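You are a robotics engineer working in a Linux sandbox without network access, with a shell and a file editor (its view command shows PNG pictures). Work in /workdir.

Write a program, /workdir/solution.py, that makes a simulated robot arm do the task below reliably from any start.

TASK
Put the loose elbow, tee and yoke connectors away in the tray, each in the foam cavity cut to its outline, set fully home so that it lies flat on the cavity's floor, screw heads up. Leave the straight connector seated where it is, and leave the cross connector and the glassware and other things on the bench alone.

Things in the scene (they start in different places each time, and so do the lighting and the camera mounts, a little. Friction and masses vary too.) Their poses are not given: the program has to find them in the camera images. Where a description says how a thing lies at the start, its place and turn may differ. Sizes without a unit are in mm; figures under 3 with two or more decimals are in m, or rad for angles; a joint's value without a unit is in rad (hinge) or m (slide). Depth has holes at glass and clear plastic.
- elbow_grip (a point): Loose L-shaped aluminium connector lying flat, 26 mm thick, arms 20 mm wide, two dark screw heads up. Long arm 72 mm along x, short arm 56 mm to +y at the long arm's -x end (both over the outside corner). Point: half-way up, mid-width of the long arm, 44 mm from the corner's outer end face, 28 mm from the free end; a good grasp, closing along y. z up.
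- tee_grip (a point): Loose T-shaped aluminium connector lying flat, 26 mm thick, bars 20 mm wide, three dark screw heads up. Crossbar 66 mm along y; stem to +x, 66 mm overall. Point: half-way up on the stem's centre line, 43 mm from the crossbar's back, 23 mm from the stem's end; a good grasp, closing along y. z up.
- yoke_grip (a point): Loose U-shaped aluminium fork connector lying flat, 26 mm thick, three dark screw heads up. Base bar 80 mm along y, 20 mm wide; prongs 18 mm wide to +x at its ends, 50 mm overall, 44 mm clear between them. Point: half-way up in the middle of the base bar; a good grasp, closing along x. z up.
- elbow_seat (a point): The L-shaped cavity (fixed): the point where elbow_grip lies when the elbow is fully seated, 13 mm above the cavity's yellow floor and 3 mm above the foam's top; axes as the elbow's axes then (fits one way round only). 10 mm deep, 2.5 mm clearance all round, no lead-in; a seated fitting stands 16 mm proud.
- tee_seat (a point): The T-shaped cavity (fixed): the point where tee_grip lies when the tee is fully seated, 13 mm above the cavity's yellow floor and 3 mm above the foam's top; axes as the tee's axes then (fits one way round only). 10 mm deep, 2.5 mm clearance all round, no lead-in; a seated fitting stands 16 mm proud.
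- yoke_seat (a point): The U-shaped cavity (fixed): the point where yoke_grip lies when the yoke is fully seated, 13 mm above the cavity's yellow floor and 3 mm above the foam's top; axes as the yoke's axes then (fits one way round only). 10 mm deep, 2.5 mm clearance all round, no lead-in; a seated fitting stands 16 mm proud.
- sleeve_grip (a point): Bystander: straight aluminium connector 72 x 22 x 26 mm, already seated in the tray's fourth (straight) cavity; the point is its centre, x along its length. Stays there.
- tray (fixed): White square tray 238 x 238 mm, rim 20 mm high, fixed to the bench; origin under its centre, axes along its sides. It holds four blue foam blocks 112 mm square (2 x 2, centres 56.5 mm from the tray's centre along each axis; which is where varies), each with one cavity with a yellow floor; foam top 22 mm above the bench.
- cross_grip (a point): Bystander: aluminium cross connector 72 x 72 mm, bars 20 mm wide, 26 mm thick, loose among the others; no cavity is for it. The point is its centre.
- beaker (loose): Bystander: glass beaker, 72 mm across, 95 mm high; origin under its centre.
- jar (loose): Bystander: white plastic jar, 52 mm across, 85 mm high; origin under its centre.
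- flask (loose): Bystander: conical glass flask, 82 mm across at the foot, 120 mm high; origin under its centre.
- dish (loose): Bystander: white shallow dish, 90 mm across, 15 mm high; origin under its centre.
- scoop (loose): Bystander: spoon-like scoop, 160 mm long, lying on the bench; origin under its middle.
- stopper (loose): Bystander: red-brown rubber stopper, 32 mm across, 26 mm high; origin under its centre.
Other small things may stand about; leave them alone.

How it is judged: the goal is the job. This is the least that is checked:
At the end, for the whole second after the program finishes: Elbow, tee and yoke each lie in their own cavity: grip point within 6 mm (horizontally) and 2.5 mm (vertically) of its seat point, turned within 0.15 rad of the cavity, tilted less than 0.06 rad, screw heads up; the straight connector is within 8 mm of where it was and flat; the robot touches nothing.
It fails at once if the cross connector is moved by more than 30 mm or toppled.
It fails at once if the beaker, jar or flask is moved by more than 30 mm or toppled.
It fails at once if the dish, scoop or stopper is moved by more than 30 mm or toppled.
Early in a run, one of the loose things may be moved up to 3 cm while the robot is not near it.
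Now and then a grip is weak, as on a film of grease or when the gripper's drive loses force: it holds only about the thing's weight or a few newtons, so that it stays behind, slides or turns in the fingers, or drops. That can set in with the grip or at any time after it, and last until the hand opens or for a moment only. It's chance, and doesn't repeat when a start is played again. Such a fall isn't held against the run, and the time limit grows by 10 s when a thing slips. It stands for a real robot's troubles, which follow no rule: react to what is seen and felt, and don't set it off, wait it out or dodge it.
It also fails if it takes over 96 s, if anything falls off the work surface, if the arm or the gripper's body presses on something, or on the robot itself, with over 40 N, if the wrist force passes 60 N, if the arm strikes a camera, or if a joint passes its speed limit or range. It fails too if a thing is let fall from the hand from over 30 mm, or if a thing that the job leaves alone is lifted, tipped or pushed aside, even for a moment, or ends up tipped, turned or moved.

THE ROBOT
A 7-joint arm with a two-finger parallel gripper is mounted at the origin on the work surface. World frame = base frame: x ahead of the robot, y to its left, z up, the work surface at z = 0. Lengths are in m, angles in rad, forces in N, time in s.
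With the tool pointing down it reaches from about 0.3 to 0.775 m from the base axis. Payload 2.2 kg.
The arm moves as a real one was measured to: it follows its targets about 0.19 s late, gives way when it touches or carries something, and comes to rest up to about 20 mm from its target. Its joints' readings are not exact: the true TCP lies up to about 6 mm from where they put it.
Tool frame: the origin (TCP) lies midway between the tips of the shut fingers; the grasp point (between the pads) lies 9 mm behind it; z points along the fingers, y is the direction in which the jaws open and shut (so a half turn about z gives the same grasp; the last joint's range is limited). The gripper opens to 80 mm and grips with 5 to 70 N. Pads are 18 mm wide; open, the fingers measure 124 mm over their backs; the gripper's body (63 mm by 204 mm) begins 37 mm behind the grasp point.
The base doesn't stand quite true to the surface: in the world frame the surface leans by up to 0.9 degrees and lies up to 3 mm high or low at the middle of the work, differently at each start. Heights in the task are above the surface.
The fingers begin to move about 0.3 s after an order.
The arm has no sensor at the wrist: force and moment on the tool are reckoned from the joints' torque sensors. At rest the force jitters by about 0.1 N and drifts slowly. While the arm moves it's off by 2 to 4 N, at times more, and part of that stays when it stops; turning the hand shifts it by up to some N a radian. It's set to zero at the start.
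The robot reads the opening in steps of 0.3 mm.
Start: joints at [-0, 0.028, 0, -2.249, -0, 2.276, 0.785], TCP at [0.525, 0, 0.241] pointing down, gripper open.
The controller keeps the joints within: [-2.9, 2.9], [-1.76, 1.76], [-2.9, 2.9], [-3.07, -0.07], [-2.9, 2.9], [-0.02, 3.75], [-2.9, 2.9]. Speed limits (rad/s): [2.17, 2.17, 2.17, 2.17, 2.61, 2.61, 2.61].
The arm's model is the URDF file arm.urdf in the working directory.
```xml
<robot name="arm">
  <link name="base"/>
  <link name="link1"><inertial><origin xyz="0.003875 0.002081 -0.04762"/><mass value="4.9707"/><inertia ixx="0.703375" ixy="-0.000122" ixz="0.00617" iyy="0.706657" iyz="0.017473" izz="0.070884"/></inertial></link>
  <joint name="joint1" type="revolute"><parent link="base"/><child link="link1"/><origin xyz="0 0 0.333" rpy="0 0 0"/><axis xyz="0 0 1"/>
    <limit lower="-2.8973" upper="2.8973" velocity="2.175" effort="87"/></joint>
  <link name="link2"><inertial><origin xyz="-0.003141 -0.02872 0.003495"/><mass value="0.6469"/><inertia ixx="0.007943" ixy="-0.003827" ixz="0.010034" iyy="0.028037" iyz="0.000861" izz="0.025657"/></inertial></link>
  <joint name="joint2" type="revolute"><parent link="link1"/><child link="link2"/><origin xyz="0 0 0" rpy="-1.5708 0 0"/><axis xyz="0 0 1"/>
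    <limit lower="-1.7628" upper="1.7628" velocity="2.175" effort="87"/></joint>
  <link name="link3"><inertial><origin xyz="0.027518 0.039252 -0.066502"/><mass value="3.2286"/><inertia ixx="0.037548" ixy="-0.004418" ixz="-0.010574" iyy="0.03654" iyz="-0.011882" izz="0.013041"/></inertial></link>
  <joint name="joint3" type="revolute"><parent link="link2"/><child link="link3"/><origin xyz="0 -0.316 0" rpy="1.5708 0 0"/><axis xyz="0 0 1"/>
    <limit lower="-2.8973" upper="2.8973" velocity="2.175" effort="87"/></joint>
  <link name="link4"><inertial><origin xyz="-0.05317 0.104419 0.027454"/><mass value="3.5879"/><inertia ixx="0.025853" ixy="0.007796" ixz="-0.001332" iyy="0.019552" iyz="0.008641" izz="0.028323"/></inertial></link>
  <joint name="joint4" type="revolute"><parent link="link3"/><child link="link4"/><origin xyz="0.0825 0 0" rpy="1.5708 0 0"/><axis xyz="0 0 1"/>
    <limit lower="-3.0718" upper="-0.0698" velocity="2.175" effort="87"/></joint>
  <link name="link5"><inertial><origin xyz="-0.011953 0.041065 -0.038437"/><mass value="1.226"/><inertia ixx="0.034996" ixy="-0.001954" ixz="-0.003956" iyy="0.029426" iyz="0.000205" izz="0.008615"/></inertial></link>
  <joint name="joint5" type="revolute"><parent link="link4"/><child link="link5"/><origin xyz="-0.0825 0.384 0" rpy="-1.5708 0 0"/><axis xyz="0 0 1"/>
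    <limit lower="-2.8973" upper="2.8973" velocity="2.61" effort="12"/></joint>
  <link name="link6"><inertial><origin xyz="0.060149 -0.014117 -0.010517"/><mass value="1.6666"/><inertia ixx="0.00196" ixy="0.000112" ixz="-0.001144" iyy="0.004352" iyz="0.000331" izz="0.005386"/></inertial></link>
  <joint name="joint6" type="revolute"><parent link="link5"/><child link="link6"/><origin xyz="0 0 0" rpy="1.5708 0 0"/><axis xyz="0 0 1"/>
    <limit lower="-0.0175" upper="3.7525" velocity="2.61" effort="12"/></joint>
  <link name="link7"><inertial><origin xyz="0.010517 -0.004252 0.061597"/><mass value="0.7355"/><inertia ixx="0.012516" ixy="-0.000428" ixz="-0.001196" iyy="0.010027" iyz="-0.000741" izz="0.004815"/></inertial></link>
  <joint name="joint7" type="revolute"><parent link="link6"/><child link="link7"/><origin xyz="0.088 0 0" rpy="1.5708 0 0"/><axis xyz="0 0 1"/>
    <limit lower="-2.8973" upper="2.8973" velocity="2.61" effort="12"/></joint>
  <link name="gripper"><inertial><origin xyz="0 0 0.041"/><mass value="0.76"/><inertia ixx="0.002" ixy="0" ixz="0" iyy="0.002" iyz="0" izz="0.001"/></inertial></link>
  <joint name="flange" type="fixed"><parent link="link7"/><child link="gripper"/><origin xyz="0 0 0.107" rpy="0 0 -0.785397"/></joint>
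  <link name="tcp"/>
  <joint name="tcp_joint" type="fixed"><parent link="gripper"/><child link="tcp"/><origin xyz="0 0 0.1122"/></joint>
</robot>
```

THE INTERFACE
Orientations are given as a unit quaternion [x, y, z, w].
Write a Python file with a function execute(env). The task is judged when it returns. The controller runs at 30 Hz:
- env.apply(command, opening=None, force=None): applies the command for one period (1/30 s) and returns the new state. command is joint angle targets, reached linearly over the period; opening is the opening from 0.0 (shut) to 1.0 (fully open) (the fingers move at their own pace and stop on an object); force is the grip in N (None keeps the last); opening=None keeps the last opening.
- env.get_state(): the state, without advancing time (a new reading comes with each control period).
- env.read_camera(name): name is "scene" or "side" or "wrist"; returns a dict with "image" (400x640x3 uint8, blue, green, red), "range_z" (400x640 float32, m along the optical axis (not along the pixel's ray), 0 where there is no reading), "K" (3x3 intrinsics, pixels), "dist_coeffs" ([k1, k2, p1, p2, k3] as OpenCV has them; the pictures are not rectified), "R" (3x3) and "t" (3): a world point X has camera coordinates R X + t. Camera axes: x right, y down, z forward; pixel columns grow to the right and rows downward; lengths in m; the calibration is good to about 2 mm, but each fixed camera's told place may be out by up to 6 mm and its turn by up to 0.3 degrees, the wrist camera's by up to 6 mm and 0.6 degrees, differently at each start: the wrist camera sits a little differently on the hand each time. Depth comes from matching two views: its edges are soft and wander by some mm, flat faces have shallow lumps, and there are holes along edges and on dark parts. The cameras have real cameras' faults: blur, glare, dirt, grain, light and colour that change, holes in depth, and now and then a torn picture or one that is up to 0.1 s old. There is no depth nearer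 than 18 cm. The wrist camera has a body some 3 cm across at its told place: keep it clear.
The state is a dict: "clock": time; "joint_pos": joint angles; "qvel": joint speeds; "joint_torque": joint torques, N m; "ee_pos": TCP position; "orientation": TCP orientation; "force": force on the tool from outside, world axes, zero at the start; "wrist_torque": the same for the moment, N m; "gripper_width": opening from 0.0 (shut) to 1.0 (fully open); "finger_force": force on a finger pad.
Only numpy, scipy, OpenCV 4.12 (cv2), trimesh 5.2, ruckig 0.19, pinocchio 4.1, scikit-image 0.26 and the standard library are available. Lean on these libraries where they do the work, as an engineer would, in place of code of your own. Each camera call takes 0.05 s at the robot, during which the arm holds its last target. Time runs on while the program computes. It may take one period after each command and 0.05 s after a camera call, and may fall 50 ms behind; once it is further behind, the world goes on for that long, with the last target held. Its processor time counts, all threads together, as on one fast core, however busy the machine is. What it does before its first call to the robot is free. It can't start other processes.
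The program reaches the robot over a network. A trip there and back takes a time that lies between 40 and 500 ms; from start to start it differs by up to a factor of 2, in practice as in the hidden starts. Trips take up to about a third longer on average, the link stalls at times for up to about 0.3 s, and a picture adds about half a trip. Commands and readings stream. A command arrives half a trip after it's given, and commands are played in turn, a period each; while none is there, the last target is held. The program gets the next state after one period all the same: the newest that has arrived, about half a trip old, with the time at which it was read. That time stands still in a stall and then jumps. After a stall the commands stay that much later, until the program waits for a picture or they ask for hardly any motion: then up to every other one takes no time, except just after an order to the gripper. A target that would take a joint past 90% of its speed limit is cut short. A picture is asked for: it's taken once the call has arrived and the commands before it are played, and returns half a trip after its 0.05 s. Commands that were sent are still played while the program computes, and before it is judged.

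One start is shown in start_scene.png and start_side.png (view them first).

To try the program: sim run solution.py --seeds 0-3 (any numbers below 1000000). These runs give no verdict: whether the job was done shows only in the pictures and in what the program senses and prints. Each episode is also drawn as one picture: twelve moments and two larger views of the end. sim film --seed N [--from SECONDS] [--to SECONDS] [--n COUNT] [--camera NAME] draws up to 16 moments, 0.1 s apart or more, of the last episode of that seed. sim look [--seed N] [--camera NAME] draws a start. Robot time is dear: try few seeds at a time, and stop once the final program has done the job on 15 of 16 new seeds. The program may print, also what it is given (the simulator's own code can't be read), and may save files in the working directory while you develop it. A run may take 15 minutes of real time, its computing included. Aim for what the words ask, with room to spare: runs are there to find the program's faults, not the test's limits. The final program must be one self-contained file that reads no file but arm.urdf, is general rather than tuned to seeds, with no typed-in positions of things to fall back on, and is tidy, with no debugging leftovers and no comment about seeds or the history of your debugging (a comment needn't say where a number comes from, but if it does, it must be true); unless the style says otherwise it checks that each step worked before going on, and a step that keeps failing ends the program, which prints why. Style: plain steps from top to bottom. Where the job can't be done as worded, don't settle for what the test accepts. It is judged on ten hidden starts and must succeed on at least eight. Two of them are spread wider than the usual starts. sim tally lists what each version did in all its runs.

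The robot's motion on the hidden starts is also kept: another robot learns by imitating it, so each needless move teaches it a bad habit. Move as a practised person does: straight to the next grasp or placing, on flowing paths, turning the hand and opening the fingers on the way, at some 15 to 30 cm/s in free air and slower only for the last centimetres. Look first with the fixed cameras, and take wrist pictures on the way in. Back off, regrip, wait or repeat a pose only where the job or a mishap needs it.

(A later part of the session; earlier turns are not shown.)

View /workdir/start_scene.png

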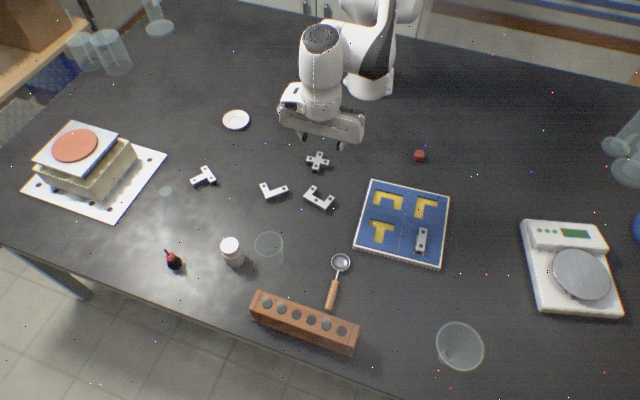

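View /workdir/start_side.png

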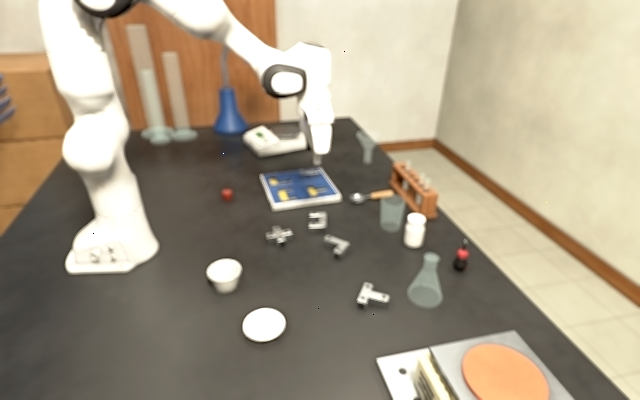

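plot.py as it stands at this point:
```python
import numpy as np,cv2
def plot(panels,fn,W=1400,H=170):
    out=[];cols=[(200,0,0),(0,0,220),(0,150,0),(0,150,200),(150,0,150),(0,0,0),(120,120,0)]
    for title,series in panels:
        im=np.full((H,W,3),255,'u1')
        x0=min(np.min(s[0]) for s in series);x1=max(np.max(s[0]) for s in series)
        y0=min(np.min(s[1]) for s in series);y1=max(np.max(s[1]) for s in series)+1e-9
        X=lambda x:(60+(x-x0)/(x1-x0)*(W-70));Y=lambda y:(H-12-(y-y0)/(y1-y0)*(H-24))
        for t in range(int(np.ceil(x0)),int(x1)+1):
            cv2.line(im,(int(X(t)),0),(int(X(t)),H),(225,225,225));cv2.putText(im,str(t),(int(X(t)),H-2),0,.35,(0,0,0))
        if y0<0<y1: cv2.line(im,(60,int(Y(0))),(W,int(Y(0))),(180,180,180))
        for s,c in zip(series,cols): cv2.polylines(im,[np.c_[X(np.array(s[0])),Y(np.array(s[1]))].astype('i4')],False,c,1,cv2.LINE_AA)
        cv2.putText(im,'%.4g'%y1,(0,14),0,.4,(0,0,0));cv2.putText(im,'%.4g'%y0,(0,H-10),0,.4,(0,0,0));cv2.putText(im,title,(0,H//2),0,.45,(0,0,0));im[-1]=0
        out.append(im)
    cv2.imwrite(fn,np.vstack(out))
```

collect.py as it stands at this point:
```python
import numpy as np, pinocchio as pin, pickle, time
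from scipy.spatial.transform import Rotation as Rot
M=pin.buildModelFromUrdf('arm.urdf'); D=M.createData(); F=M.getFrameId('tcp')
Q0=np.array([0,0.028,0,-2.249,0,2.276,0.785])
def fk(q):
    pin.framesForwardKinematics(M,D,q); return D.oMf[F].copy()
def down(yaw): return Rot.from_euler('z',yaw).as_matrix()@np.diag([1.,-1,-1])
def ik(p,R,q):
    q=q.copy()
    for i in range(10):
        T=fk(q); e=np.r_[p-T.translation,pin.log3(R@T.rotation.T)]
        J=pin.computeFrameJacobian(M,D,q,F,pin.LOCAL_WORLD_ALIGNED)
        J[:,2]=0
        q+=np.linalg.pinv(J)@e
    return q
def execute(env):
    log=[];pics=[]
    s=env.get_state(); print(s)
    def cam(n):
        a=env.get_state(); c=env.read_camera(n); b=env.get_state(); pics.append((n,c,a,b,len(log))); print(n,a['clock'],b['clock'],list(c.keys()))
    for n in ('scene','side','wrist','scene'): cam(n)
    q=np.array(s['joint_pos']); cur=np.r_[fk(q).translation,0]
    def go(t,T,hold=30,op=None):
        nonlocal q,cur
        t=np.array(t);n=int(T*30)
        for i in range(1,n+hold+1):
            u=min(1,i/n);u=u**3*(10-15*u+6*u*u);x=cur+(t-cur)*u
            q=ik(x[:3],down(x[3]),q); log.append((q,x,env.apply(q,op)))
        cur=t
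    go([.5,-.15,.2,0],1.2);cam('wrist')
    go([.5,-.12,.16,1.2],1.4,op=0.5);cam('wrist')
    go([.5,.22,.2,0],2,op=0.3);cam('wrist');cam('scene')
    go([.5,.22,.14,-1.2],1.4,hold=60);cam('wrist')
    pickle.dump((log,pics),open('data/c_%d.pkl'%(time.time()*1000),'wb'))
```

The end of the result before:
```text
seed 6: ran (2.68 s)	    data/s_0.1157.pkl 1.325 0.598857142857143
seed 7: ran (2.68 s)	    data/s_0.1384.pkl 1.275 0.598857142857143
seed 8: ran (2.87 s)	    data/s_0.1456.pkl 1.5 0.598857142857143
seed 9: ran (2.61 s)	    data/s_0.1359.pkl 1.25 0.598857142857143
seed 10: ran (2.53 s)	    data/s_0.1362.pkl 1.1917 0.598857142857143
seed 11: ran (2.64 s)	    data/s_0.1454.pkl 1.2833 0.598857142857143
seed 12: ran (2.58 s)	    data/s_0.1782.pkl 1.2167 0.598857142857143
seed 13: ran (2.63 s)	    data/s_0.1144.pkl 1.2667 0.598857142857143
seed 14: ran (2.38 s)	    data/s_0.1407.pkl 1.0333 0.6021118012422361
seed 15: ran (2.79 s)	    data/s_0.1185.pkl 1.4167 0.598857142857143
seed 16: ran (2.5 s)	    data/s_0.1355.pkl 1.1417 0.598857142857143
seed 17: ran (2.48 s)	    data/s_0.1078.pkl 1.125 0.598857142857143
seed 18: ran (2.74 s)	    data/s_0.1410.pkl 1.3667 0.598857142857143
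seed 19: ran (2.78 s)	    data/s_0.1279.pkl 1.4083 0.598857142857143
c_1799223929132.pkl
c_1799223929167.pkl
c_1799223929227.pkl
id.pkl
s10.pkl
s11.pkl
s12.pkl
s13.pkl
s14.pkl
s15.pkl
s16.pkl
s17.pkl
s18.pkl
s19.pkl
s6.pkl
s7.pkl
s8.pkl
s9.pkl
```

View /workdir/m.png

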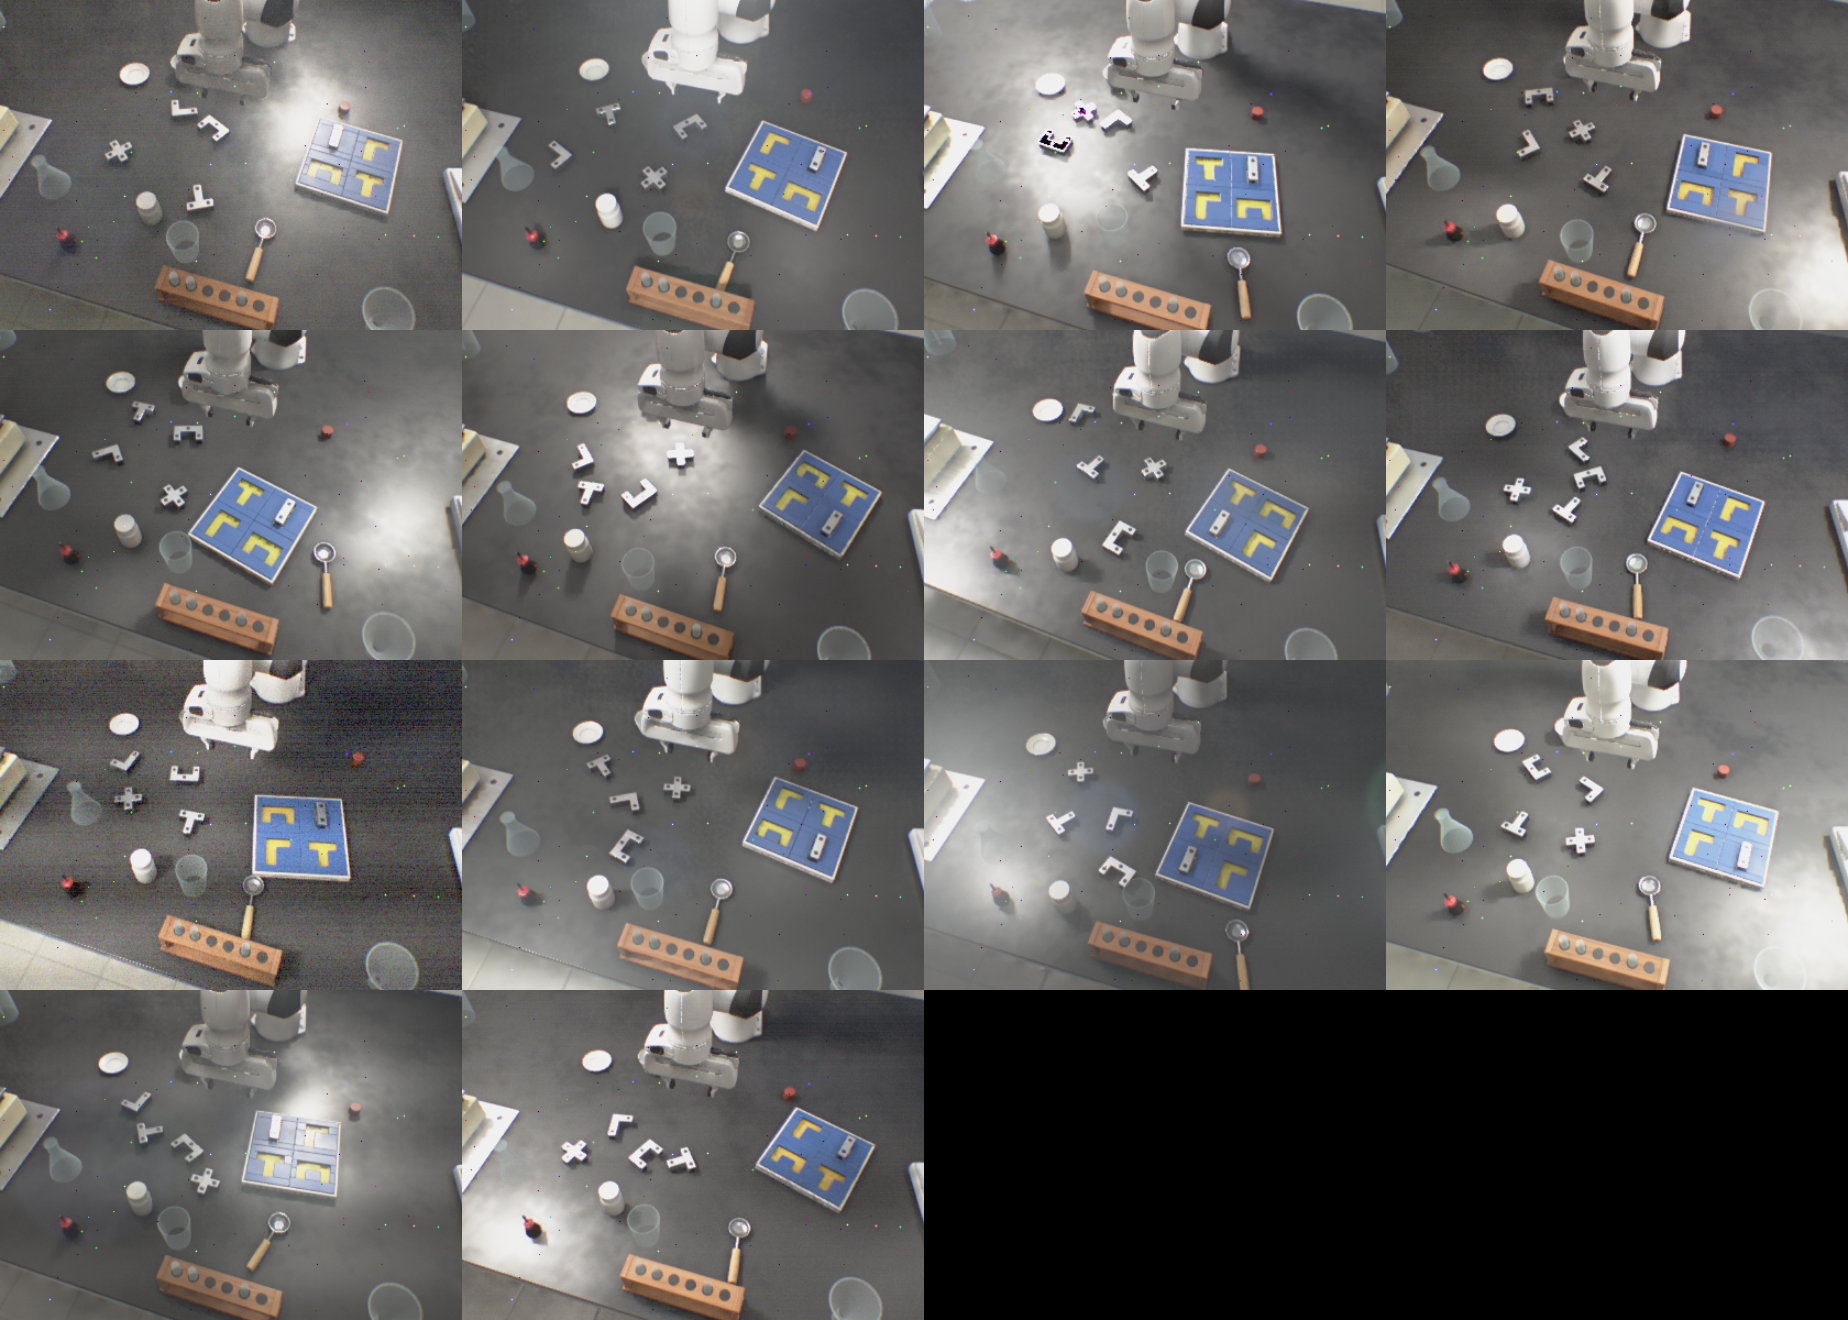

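```bash
cd /workdir; cat > an5.py <<'E'
import pickle,cv2,numpy as np
np.set_printoptions(precision=4,suppress=True,linewidth=160)
def cloud(c):
    z=c['range_z'];v,u=np.mgrid[:400,:640]
    xy=cv2.undistortPoints(np.stack([u,v],-1).reshape(-1,1,2).astype('f4'),c['K'],np.array(c['dist_coeffs'])).reshape(400,640,2)
    P=(np.dstack([xy*z[...,None],z])-c['t'])@c['R'];P[z==0]=np.nan;return P
def plane(P):
    p=P.reshape(-1,3)[::5];p=p[(p[:,0]>.2)&(p[:,0]<.8)&(abs(p[:,1])<.45)&(abs(p[:,2])<.03)];A=np.c_[p[:,:2],np.ones(len(p))];k=np.array([0,0,np.median(p[:,2])])
    for t in (.012,.008,.005,.005):
        m=abs(A@k-p[:,2])<t;k=np.linalg.lstsq(A[m],p[m,2],rcond=None)[0]
    return k
def ortho(c,P,k,z,g):
    X=np.dstack([g[0],g[1],k[0]*g[0]+k[1]*g[1]+k[2]+z])
    uv=cv2.projectPoints(X.reshape(-1,3),cv2.Rodrigues(c['R'])[0],c['t'],c['K'],np.array(c['dist_coeffs']))[0].reshape(*g[0].shape,2).astype('f4')
    h=(P[...,2]-P[...,0]*k[0]-P[...,1]*k[1]-k[2]).astype('f4')
    return cv2.remap(c['image'],uv,None,1),cv2.remap(h,uv,None,1,borderValue=np.nan)
def col(h,a=-.005,b=.045):
    o=cv2.applyColorMap(np.clip((np.nan_to_num(h)-a)/(b-a)*255,0,255).astype('u1'),cv2.COLORMAP_TURBO);o[np.isnan(h)]=0;return o
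if __name__=='__main__':
  rows=[]
  for s in range(6,20):
    D=pickle.load(open(f'data/s{s}.pkl','rb'));g=np.mgrid[.25:.8:.002,-.4:.5:.002];o=[]
    for n in ('scene','side','wrist'):
        P=cloud(D[n]);k=plane(P);print(s,n,k[:2],round(k@[.5,0,1],4),end=' ')
        if n!='wrist' and s in (6,8,12,16,18,19):
            im,h=ortho(D[n],P,k,.026,g);o+=[im,col(h)]
    z=D['wrist']['range_z']==0
    top=np.array([400-np.argmin(z[::-1,u]) if not z[:,u].all() else 0 for u in range(640)]);t=int(np.median(top[(top<365)]))
    print(t,np.flatnonzero(np.diff((z[t+13:t+18].mean(0)>.5).astype(int)))+.5)
    if o:rows.append(np.hstack(o))
  cv2.imwrite('m.png',np.vstack(rows))
E
python an5.py
```

View /workdir/m.png

```text
6 scene [-0.0092  0.004 ] 0.0044 6 side [-0.0071  0.0025] 0.0055 6 wrist [-0.0156 -0.0153] 0.0085 346 [ 58.5 323.5 356.5 620.5]
7 scene [0.0043 0.0141] 0.004 7 side [0.0055 0.0132] 0.0037 7 wrist [-0.0008 -0.0105] 0.0039 337 [ 49.5 307.5 338.5 596.5 635.5]
8 scene [-0.0026 -0.0046] 0.0027 8 side [-0.0077 -0.0046] -0.0039 8 wrist [-0.0085 -0.0285] 0.0041 344 [ 45.5 304.5 336.5 591.5]
9 scene [-0.0094 -0.0012] 0.0027 9 side [-0.0129 -0.0024] -0.0036 9 wrist [-0.0055 -0.0286] 0.0022 338 [ 70.5 324.5 357.5 614.5]
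10 scene [-0.0079  0.0082] 0.0045 10 side [-0.0146  0.0106] 0.0063 10 wrist [-0.0118 -0.0106] 0.0018 340 [ 55.5 299.5 332.5 575.5 608.5 609.5]
11 scene [ 0.0023 -0.0046] -0.0018 11 side [ 0.0042 -0.0028] 0.0039 11 wrist [ 0.0023 -0.0352] -0.0015 347 [ 40.5  48.5  72.5 321.5 352.5 597.5]
12 scene [ 0.013  -0.0092] -0.0007 12 side [ 0.0088 -0.0089] 0.0039 12 wrist [ 0.0067 -0.0244] 0.0061 336 [ 46.5 312.5 345.5 610.5]
13 scene [-0.0071  0.0047] -0.0016 13 side [-0.0136  0.0048] 0.0037 13 wrist [-0.0048 -0.0225] 0.0058 342 [ 66.5 326.5 359.5 618.5]
14 scene [ 0.0074 -0.0006] -0.0074 14 side [ 0.0072 -0.0054] -0.0049 14 wrist [ 0.0073 -0.0231] 0.0022 347 [ 64.5 319.5 354.5 609.5]
15 scene [0.0035 0.0151] -0.0069 15 side [0.0014 0.0102] -0.0093 15 wrist [-0.008  -0.0061] 0.0034 339 [  1.5  23.5 290.5 321.5 585.5]
16 scene [-0.0019 -0.0026] -0.0022 16 side [ 0.0017 -0.0062] 0.004 16 wrist [-0.0067 -0.0308] 0.0075 354 [ 48.5 308.5 341.5 600.5]
17 scene [0.0054 0.0116] 0.0025 17 side [0.0038 0.0083] -0.0019 17 wrist [ 0.0017 -0.0149] 0.0051 331 [ 40.5 308.5 341.5 606.5]
18 scene [0.015  0.0053] -0.0031 18 side [0.0112 0.0062] 0.0028 18 wrist [ 0.0109 -0.0198] 0.0079 358 [ 55.5 319.5 349.5 610.5]
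19 scene [0.0036 0.0089] 0.0048 19 side [0.0079 0.009 ] -0.0009 19 wrist [ 0.0134 -0.0146] 0.0012 341 [  9.5  10.5  46.5 302.5 332.5 584.5]
```

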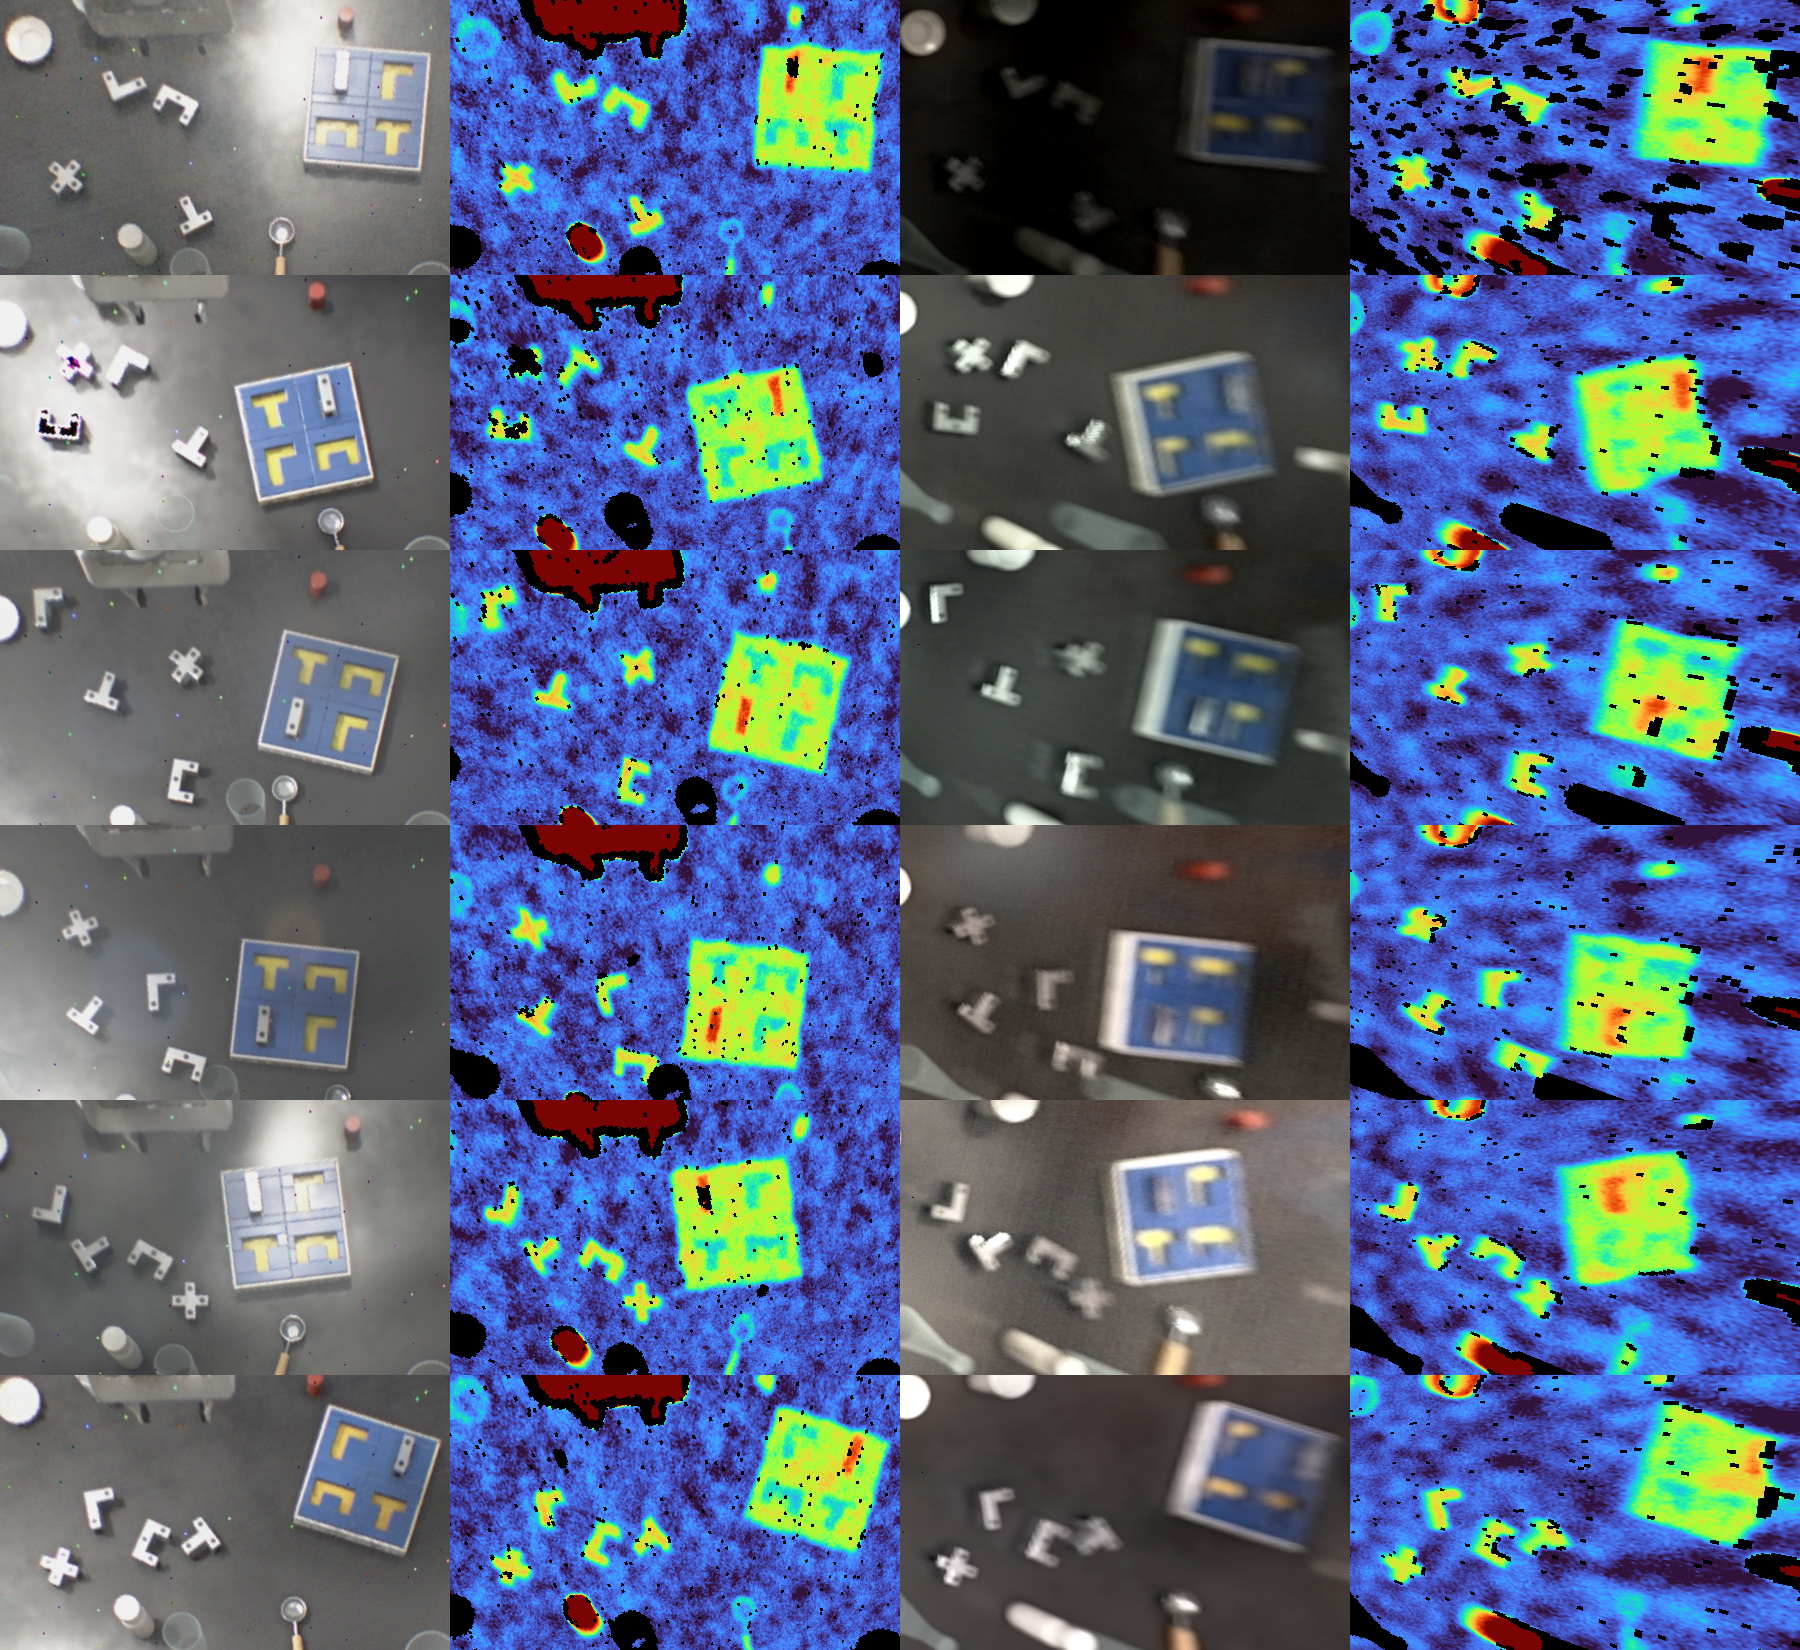

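```bash
cd /workdir; cat > cal.py <<'E'
import numpy as np, pinocchio as pin, pickle, time
from scipy.spatial.transform import Rotation as Rot
#HEAD
def execute(env):
    log=[];pics=[]
    def cam(n):
        a=env.get_state(); c=env.read_camera(n); b=env.get_state(); pics.append((n,c,a,b,len(log)))
    cam('scene');cam('side')
    im=pics[0][1];I=im['image'].astype(int);m=(I[...,0]-I[...,2]>40)&(im['range_z']>0);m[:130]=0;m[:,560:]=0
    v,u=np.nonzero(m);z=im['range_z'][m];K=im['K'];c=np.median((np.c_[(u-K[0,2])/K[0,0]*z,(v-K[1,2])/K[1,1]*z,z]-im['t'])@im['R'],0);print(c)
    q=Q0.copy(); cur=np.r_[fk(q).translation,0]
    def go(t,T,hold=14,op=None):
        nonlocal q,cur
        t=np.array(t);n=int(T*30)
        for i in range(1,n+hold+1):
            u=min(1,i/n);u=u**3*(10-15*u+6*u*u);x=cur+(t-cur)*u
            q=ik(x[:3],down(x[3]),q); log.append((q,x,env.apply(q,op)))
        cur=t
    go([c[0],c[1],.24,-1.2],1.6,op=.55);cam('wrist')
    go([c[0],c[1],.15,-1.2],.8);cam('wrist')
    go([c[0],c[1],.2,.35],1.6);cam('wrist')
    go([c[0],c[1],.2,1.9],1.6);cam('wrist')
    go([c[0],c[1],.15,3.2],1.6);cam('wrist')
    go([c[0],c[1],.14,1.9],1.6);cam('wrist')
    go([c[0],c[1],.045,1.9],1,hold=0,op=0.0)
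    go([c[0],c[1],.0,1.9],2,hold=20)
    pickle.dump((log,pics),open('data/k_%.4f.pkl'%im['t'][0],'wb'))
E
python - <<'E'
s=open('/workdir/cal.py').read().replace("#HEAD",open('/workdir/collect.py').read().split('def execute')[0])
open('/workdir/cal.py','w').write(s)
E
sim run cal.py --seeds 13,17,5; ls data/k*
```

```text
seed 13: ran (18.62 s)
  peaks (forces smoothed over 0.04 s; joint_speed as a share of its limit): {'wrist_N': 17.46, 'joint_speed': 0.73}
  printed:
    [0.56203399 0.26937165 0.02086763]
seed 17: ran (18.39 s)
  peaks (forces smoothed over 0.04 s; joint_speed as a share of its limit): {'wrist_N': 19.82, 'joint_speed': 0.76}
  printed:
    [0.51666975 0.29845025 0.02734092]
seed 5: ran (18.78 s)
  peaks (forces smoothed over 0.04 s; joint_speed as a share of its limit): {'wrist_N': 18.54, 'joint_speed': 0.78}
  printed:
    [0.53190421 0.3665328  0.02803035]
seed 5 drawn, picture: /workdir/pics/film_21_5.png
seed 13 drawn, picture: /workdir/pics/film_21_13.png
seed 17 drawn, picture: /workdir/pics/film_21_17.png
3 run
data/k_0.1078.pkl
data/k_0.1144.pkl
data/k_0.1617.pkl
```

```bash
cd /workdir; cat > an6.py <<'E'
import glob
from an5 import *
from plot import plot
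from collect import fk
rows=[];PP=[]
for f in sorted(glob.glob('data/k_*')):
    log,pics=pickle.load(open(f,'rb'));ks=plane(cloud(pics[0][1]));print(f,ks[:2],plane(cloud(pics[1][1]))[:2])
    c0=log[-1][1][:2];o=[];o2=[]
    for n,c,a,b,i in pics[2:]:
        P=cloud(c);I=c['image'].astype(int);p=P[(I[...,0]-I[...,2]>30)&np.isfinite(P[...,0])];A=np.c_[p[:,:2]-c0,np.ones(len(p))];k=np.array([0,0,np.median(p[:,2])])
        for t in (.006,.003,.002,.002):
            m=abs(A@k-p[:,2])<t;k=np.linalg.lstsq(A[m],p[m,2],rcond=None)[0]
        T=fk(b['joint_pos']);print(log[i-1][1][2:],'plane',k,'slope err in tool',T.rotation[:2,:2].T@(k[:2]-ks[:2]),'rms',np.std((A@k-p[:,2])[m]))
        k[2]-=k[:2]@c0;g=np.mgrid[-.125:.125:.0008,-.125:.125:.0008]+c0[:,None,None]
        im,h=ortho(c,P,k,0,g);o.append(im);o2.append(col(h,-.012,.004))
    rows+=[np.hstack(o),np.hstack(o2)]
    L=log[-95:];z=np.array([l[2]['ee_pos'][2] for l in L]);PP.append(('z',[(np.arange(95)/30,z)]));PP.append(('F',[(np.arange(95)/30,[l[2]['force'][2] for l in L])]));print('touch',L[-1][2]['ee_pos'],L[-1][2]['force'])
cv2.imwrite('m.png',np.vstack(rows));plot(PP,'p.png',W=700,H=120)
E
python an6.py
```

View /workdir/m.png

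View /workdir/p.png

```text
data/k_0.1078.pkl [0.0054 0.0116] [0.0034 0.0083]
[ 0.24 -1.2 ] plane [ 0.0083 -0.009   0.0308] slope err in tool [0.0201 0.0052] rms 0.0007256429511788736
[ 0.15 -1.2 ] plane [ 0.0092 -0.0086  0.0309] slope err in tool [0.0201 0.0042] rms 0.0006719578163723052
[0.2  0.35] plane [ 0.0149 -0.0124  0.031 ] slope err in tool [0.0012 0.0257] rms 0.0006793453204056282
[0.2 1.9] plane [ 0.0184 -0.0062  0.031 ] slope err in tool [-0.0209  0.007 ] rms 0.0006902434637404815
[0.15 3.2 ] plane [ 0.0138 -0.0018  0.0312] slope err in tool [-0.0079 -0.0137] rms 0.0006524493958678132
[0.14 1.9 ] plane [ 0.0177 -0.0049  0.0312] slope err in tool [-0.0197  0.0058] rms 0.0006453412082650249
touch [0.5101 0.2956 0.0271] [-9.1535 -8.1324 19.7466]
data/k_0.1144.pkl [-0.0078  0.0042] [-0.0138  0.0035]
[ 0.24 -1.2 ] plane [-0.002  -0.0235  0.0285] slope err in tool [0.0279 0.0052] rms 0.0007413767654821662
[ 0.15 -1.2 ] plane [-0.0024 -0.0209  0.0283] slope err in tool [0.0252 0.0046] rms 0.0006481887174430727
[0.2  0.35] plane [ 0.0071 -0.0183  0.0284] slope err in tool [0.0068 0.0261] rms 0.0007049869462835151
[0.2 1.9] plane [ 0.0032 -0.0095  0.0285] slope err in tool [-0.0164  0.0063] rms 0.000700435210599991
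[0.15 3.2 ] plane [-0.0045 -0.011   0.0284] slope err in tool [-0.0027 -0.0153] rms 0.0006641715157986536
[0.14 1.9 ] plane [ 0.0025 -0.0084  0.0283] slope err in tool [-0.0154  0.0052] rms 0.0006526506050567687
touch [0.5558 0.2669 0.0239] [-1.4526 -6.5123 16.3151]
data/k_0.1617.pkl [-0.0027  0.0098] [-0.0012  0.0156]
[ 0.24 -1.2 ] plane [ 0.0121 -0.0073  0.0245] slope err in tool [ 0.0215 -0.0072] rms 0.0007411739090345945
[ 0.15 -1.2 ] plane [ 0.0115 -0.0059  0.0246] slope err in tool [ 0.0199 -0.0071] rms 0.0006510015551408874
[0.2  0.35] plane [ 0.0131 -0.0071  0.0246] slope err in tool [0.0095 0.021 ] rms 0.0006963028718328478
[0.2 1.9] plane [ 0.0132 -0.006   0.0246] slope err in tool [-0.0198  0.0104] rms 0.0007083992637494128
[0.15 3.2 ] plane [ 0.013  -0.0052  0.0247] slope err in tool [-0.0152 -0.0155] rms 0.0006657631360867355
[0.14 1.9 ] plane [ 0.0129 -0.0054  0.0246] slope err in tool [-0.0196  0.0094] rms 0.0006632909688462131
touch [0.5254 0.3631 0.0266] [ -7.508  -10.5572  17.3607]
```

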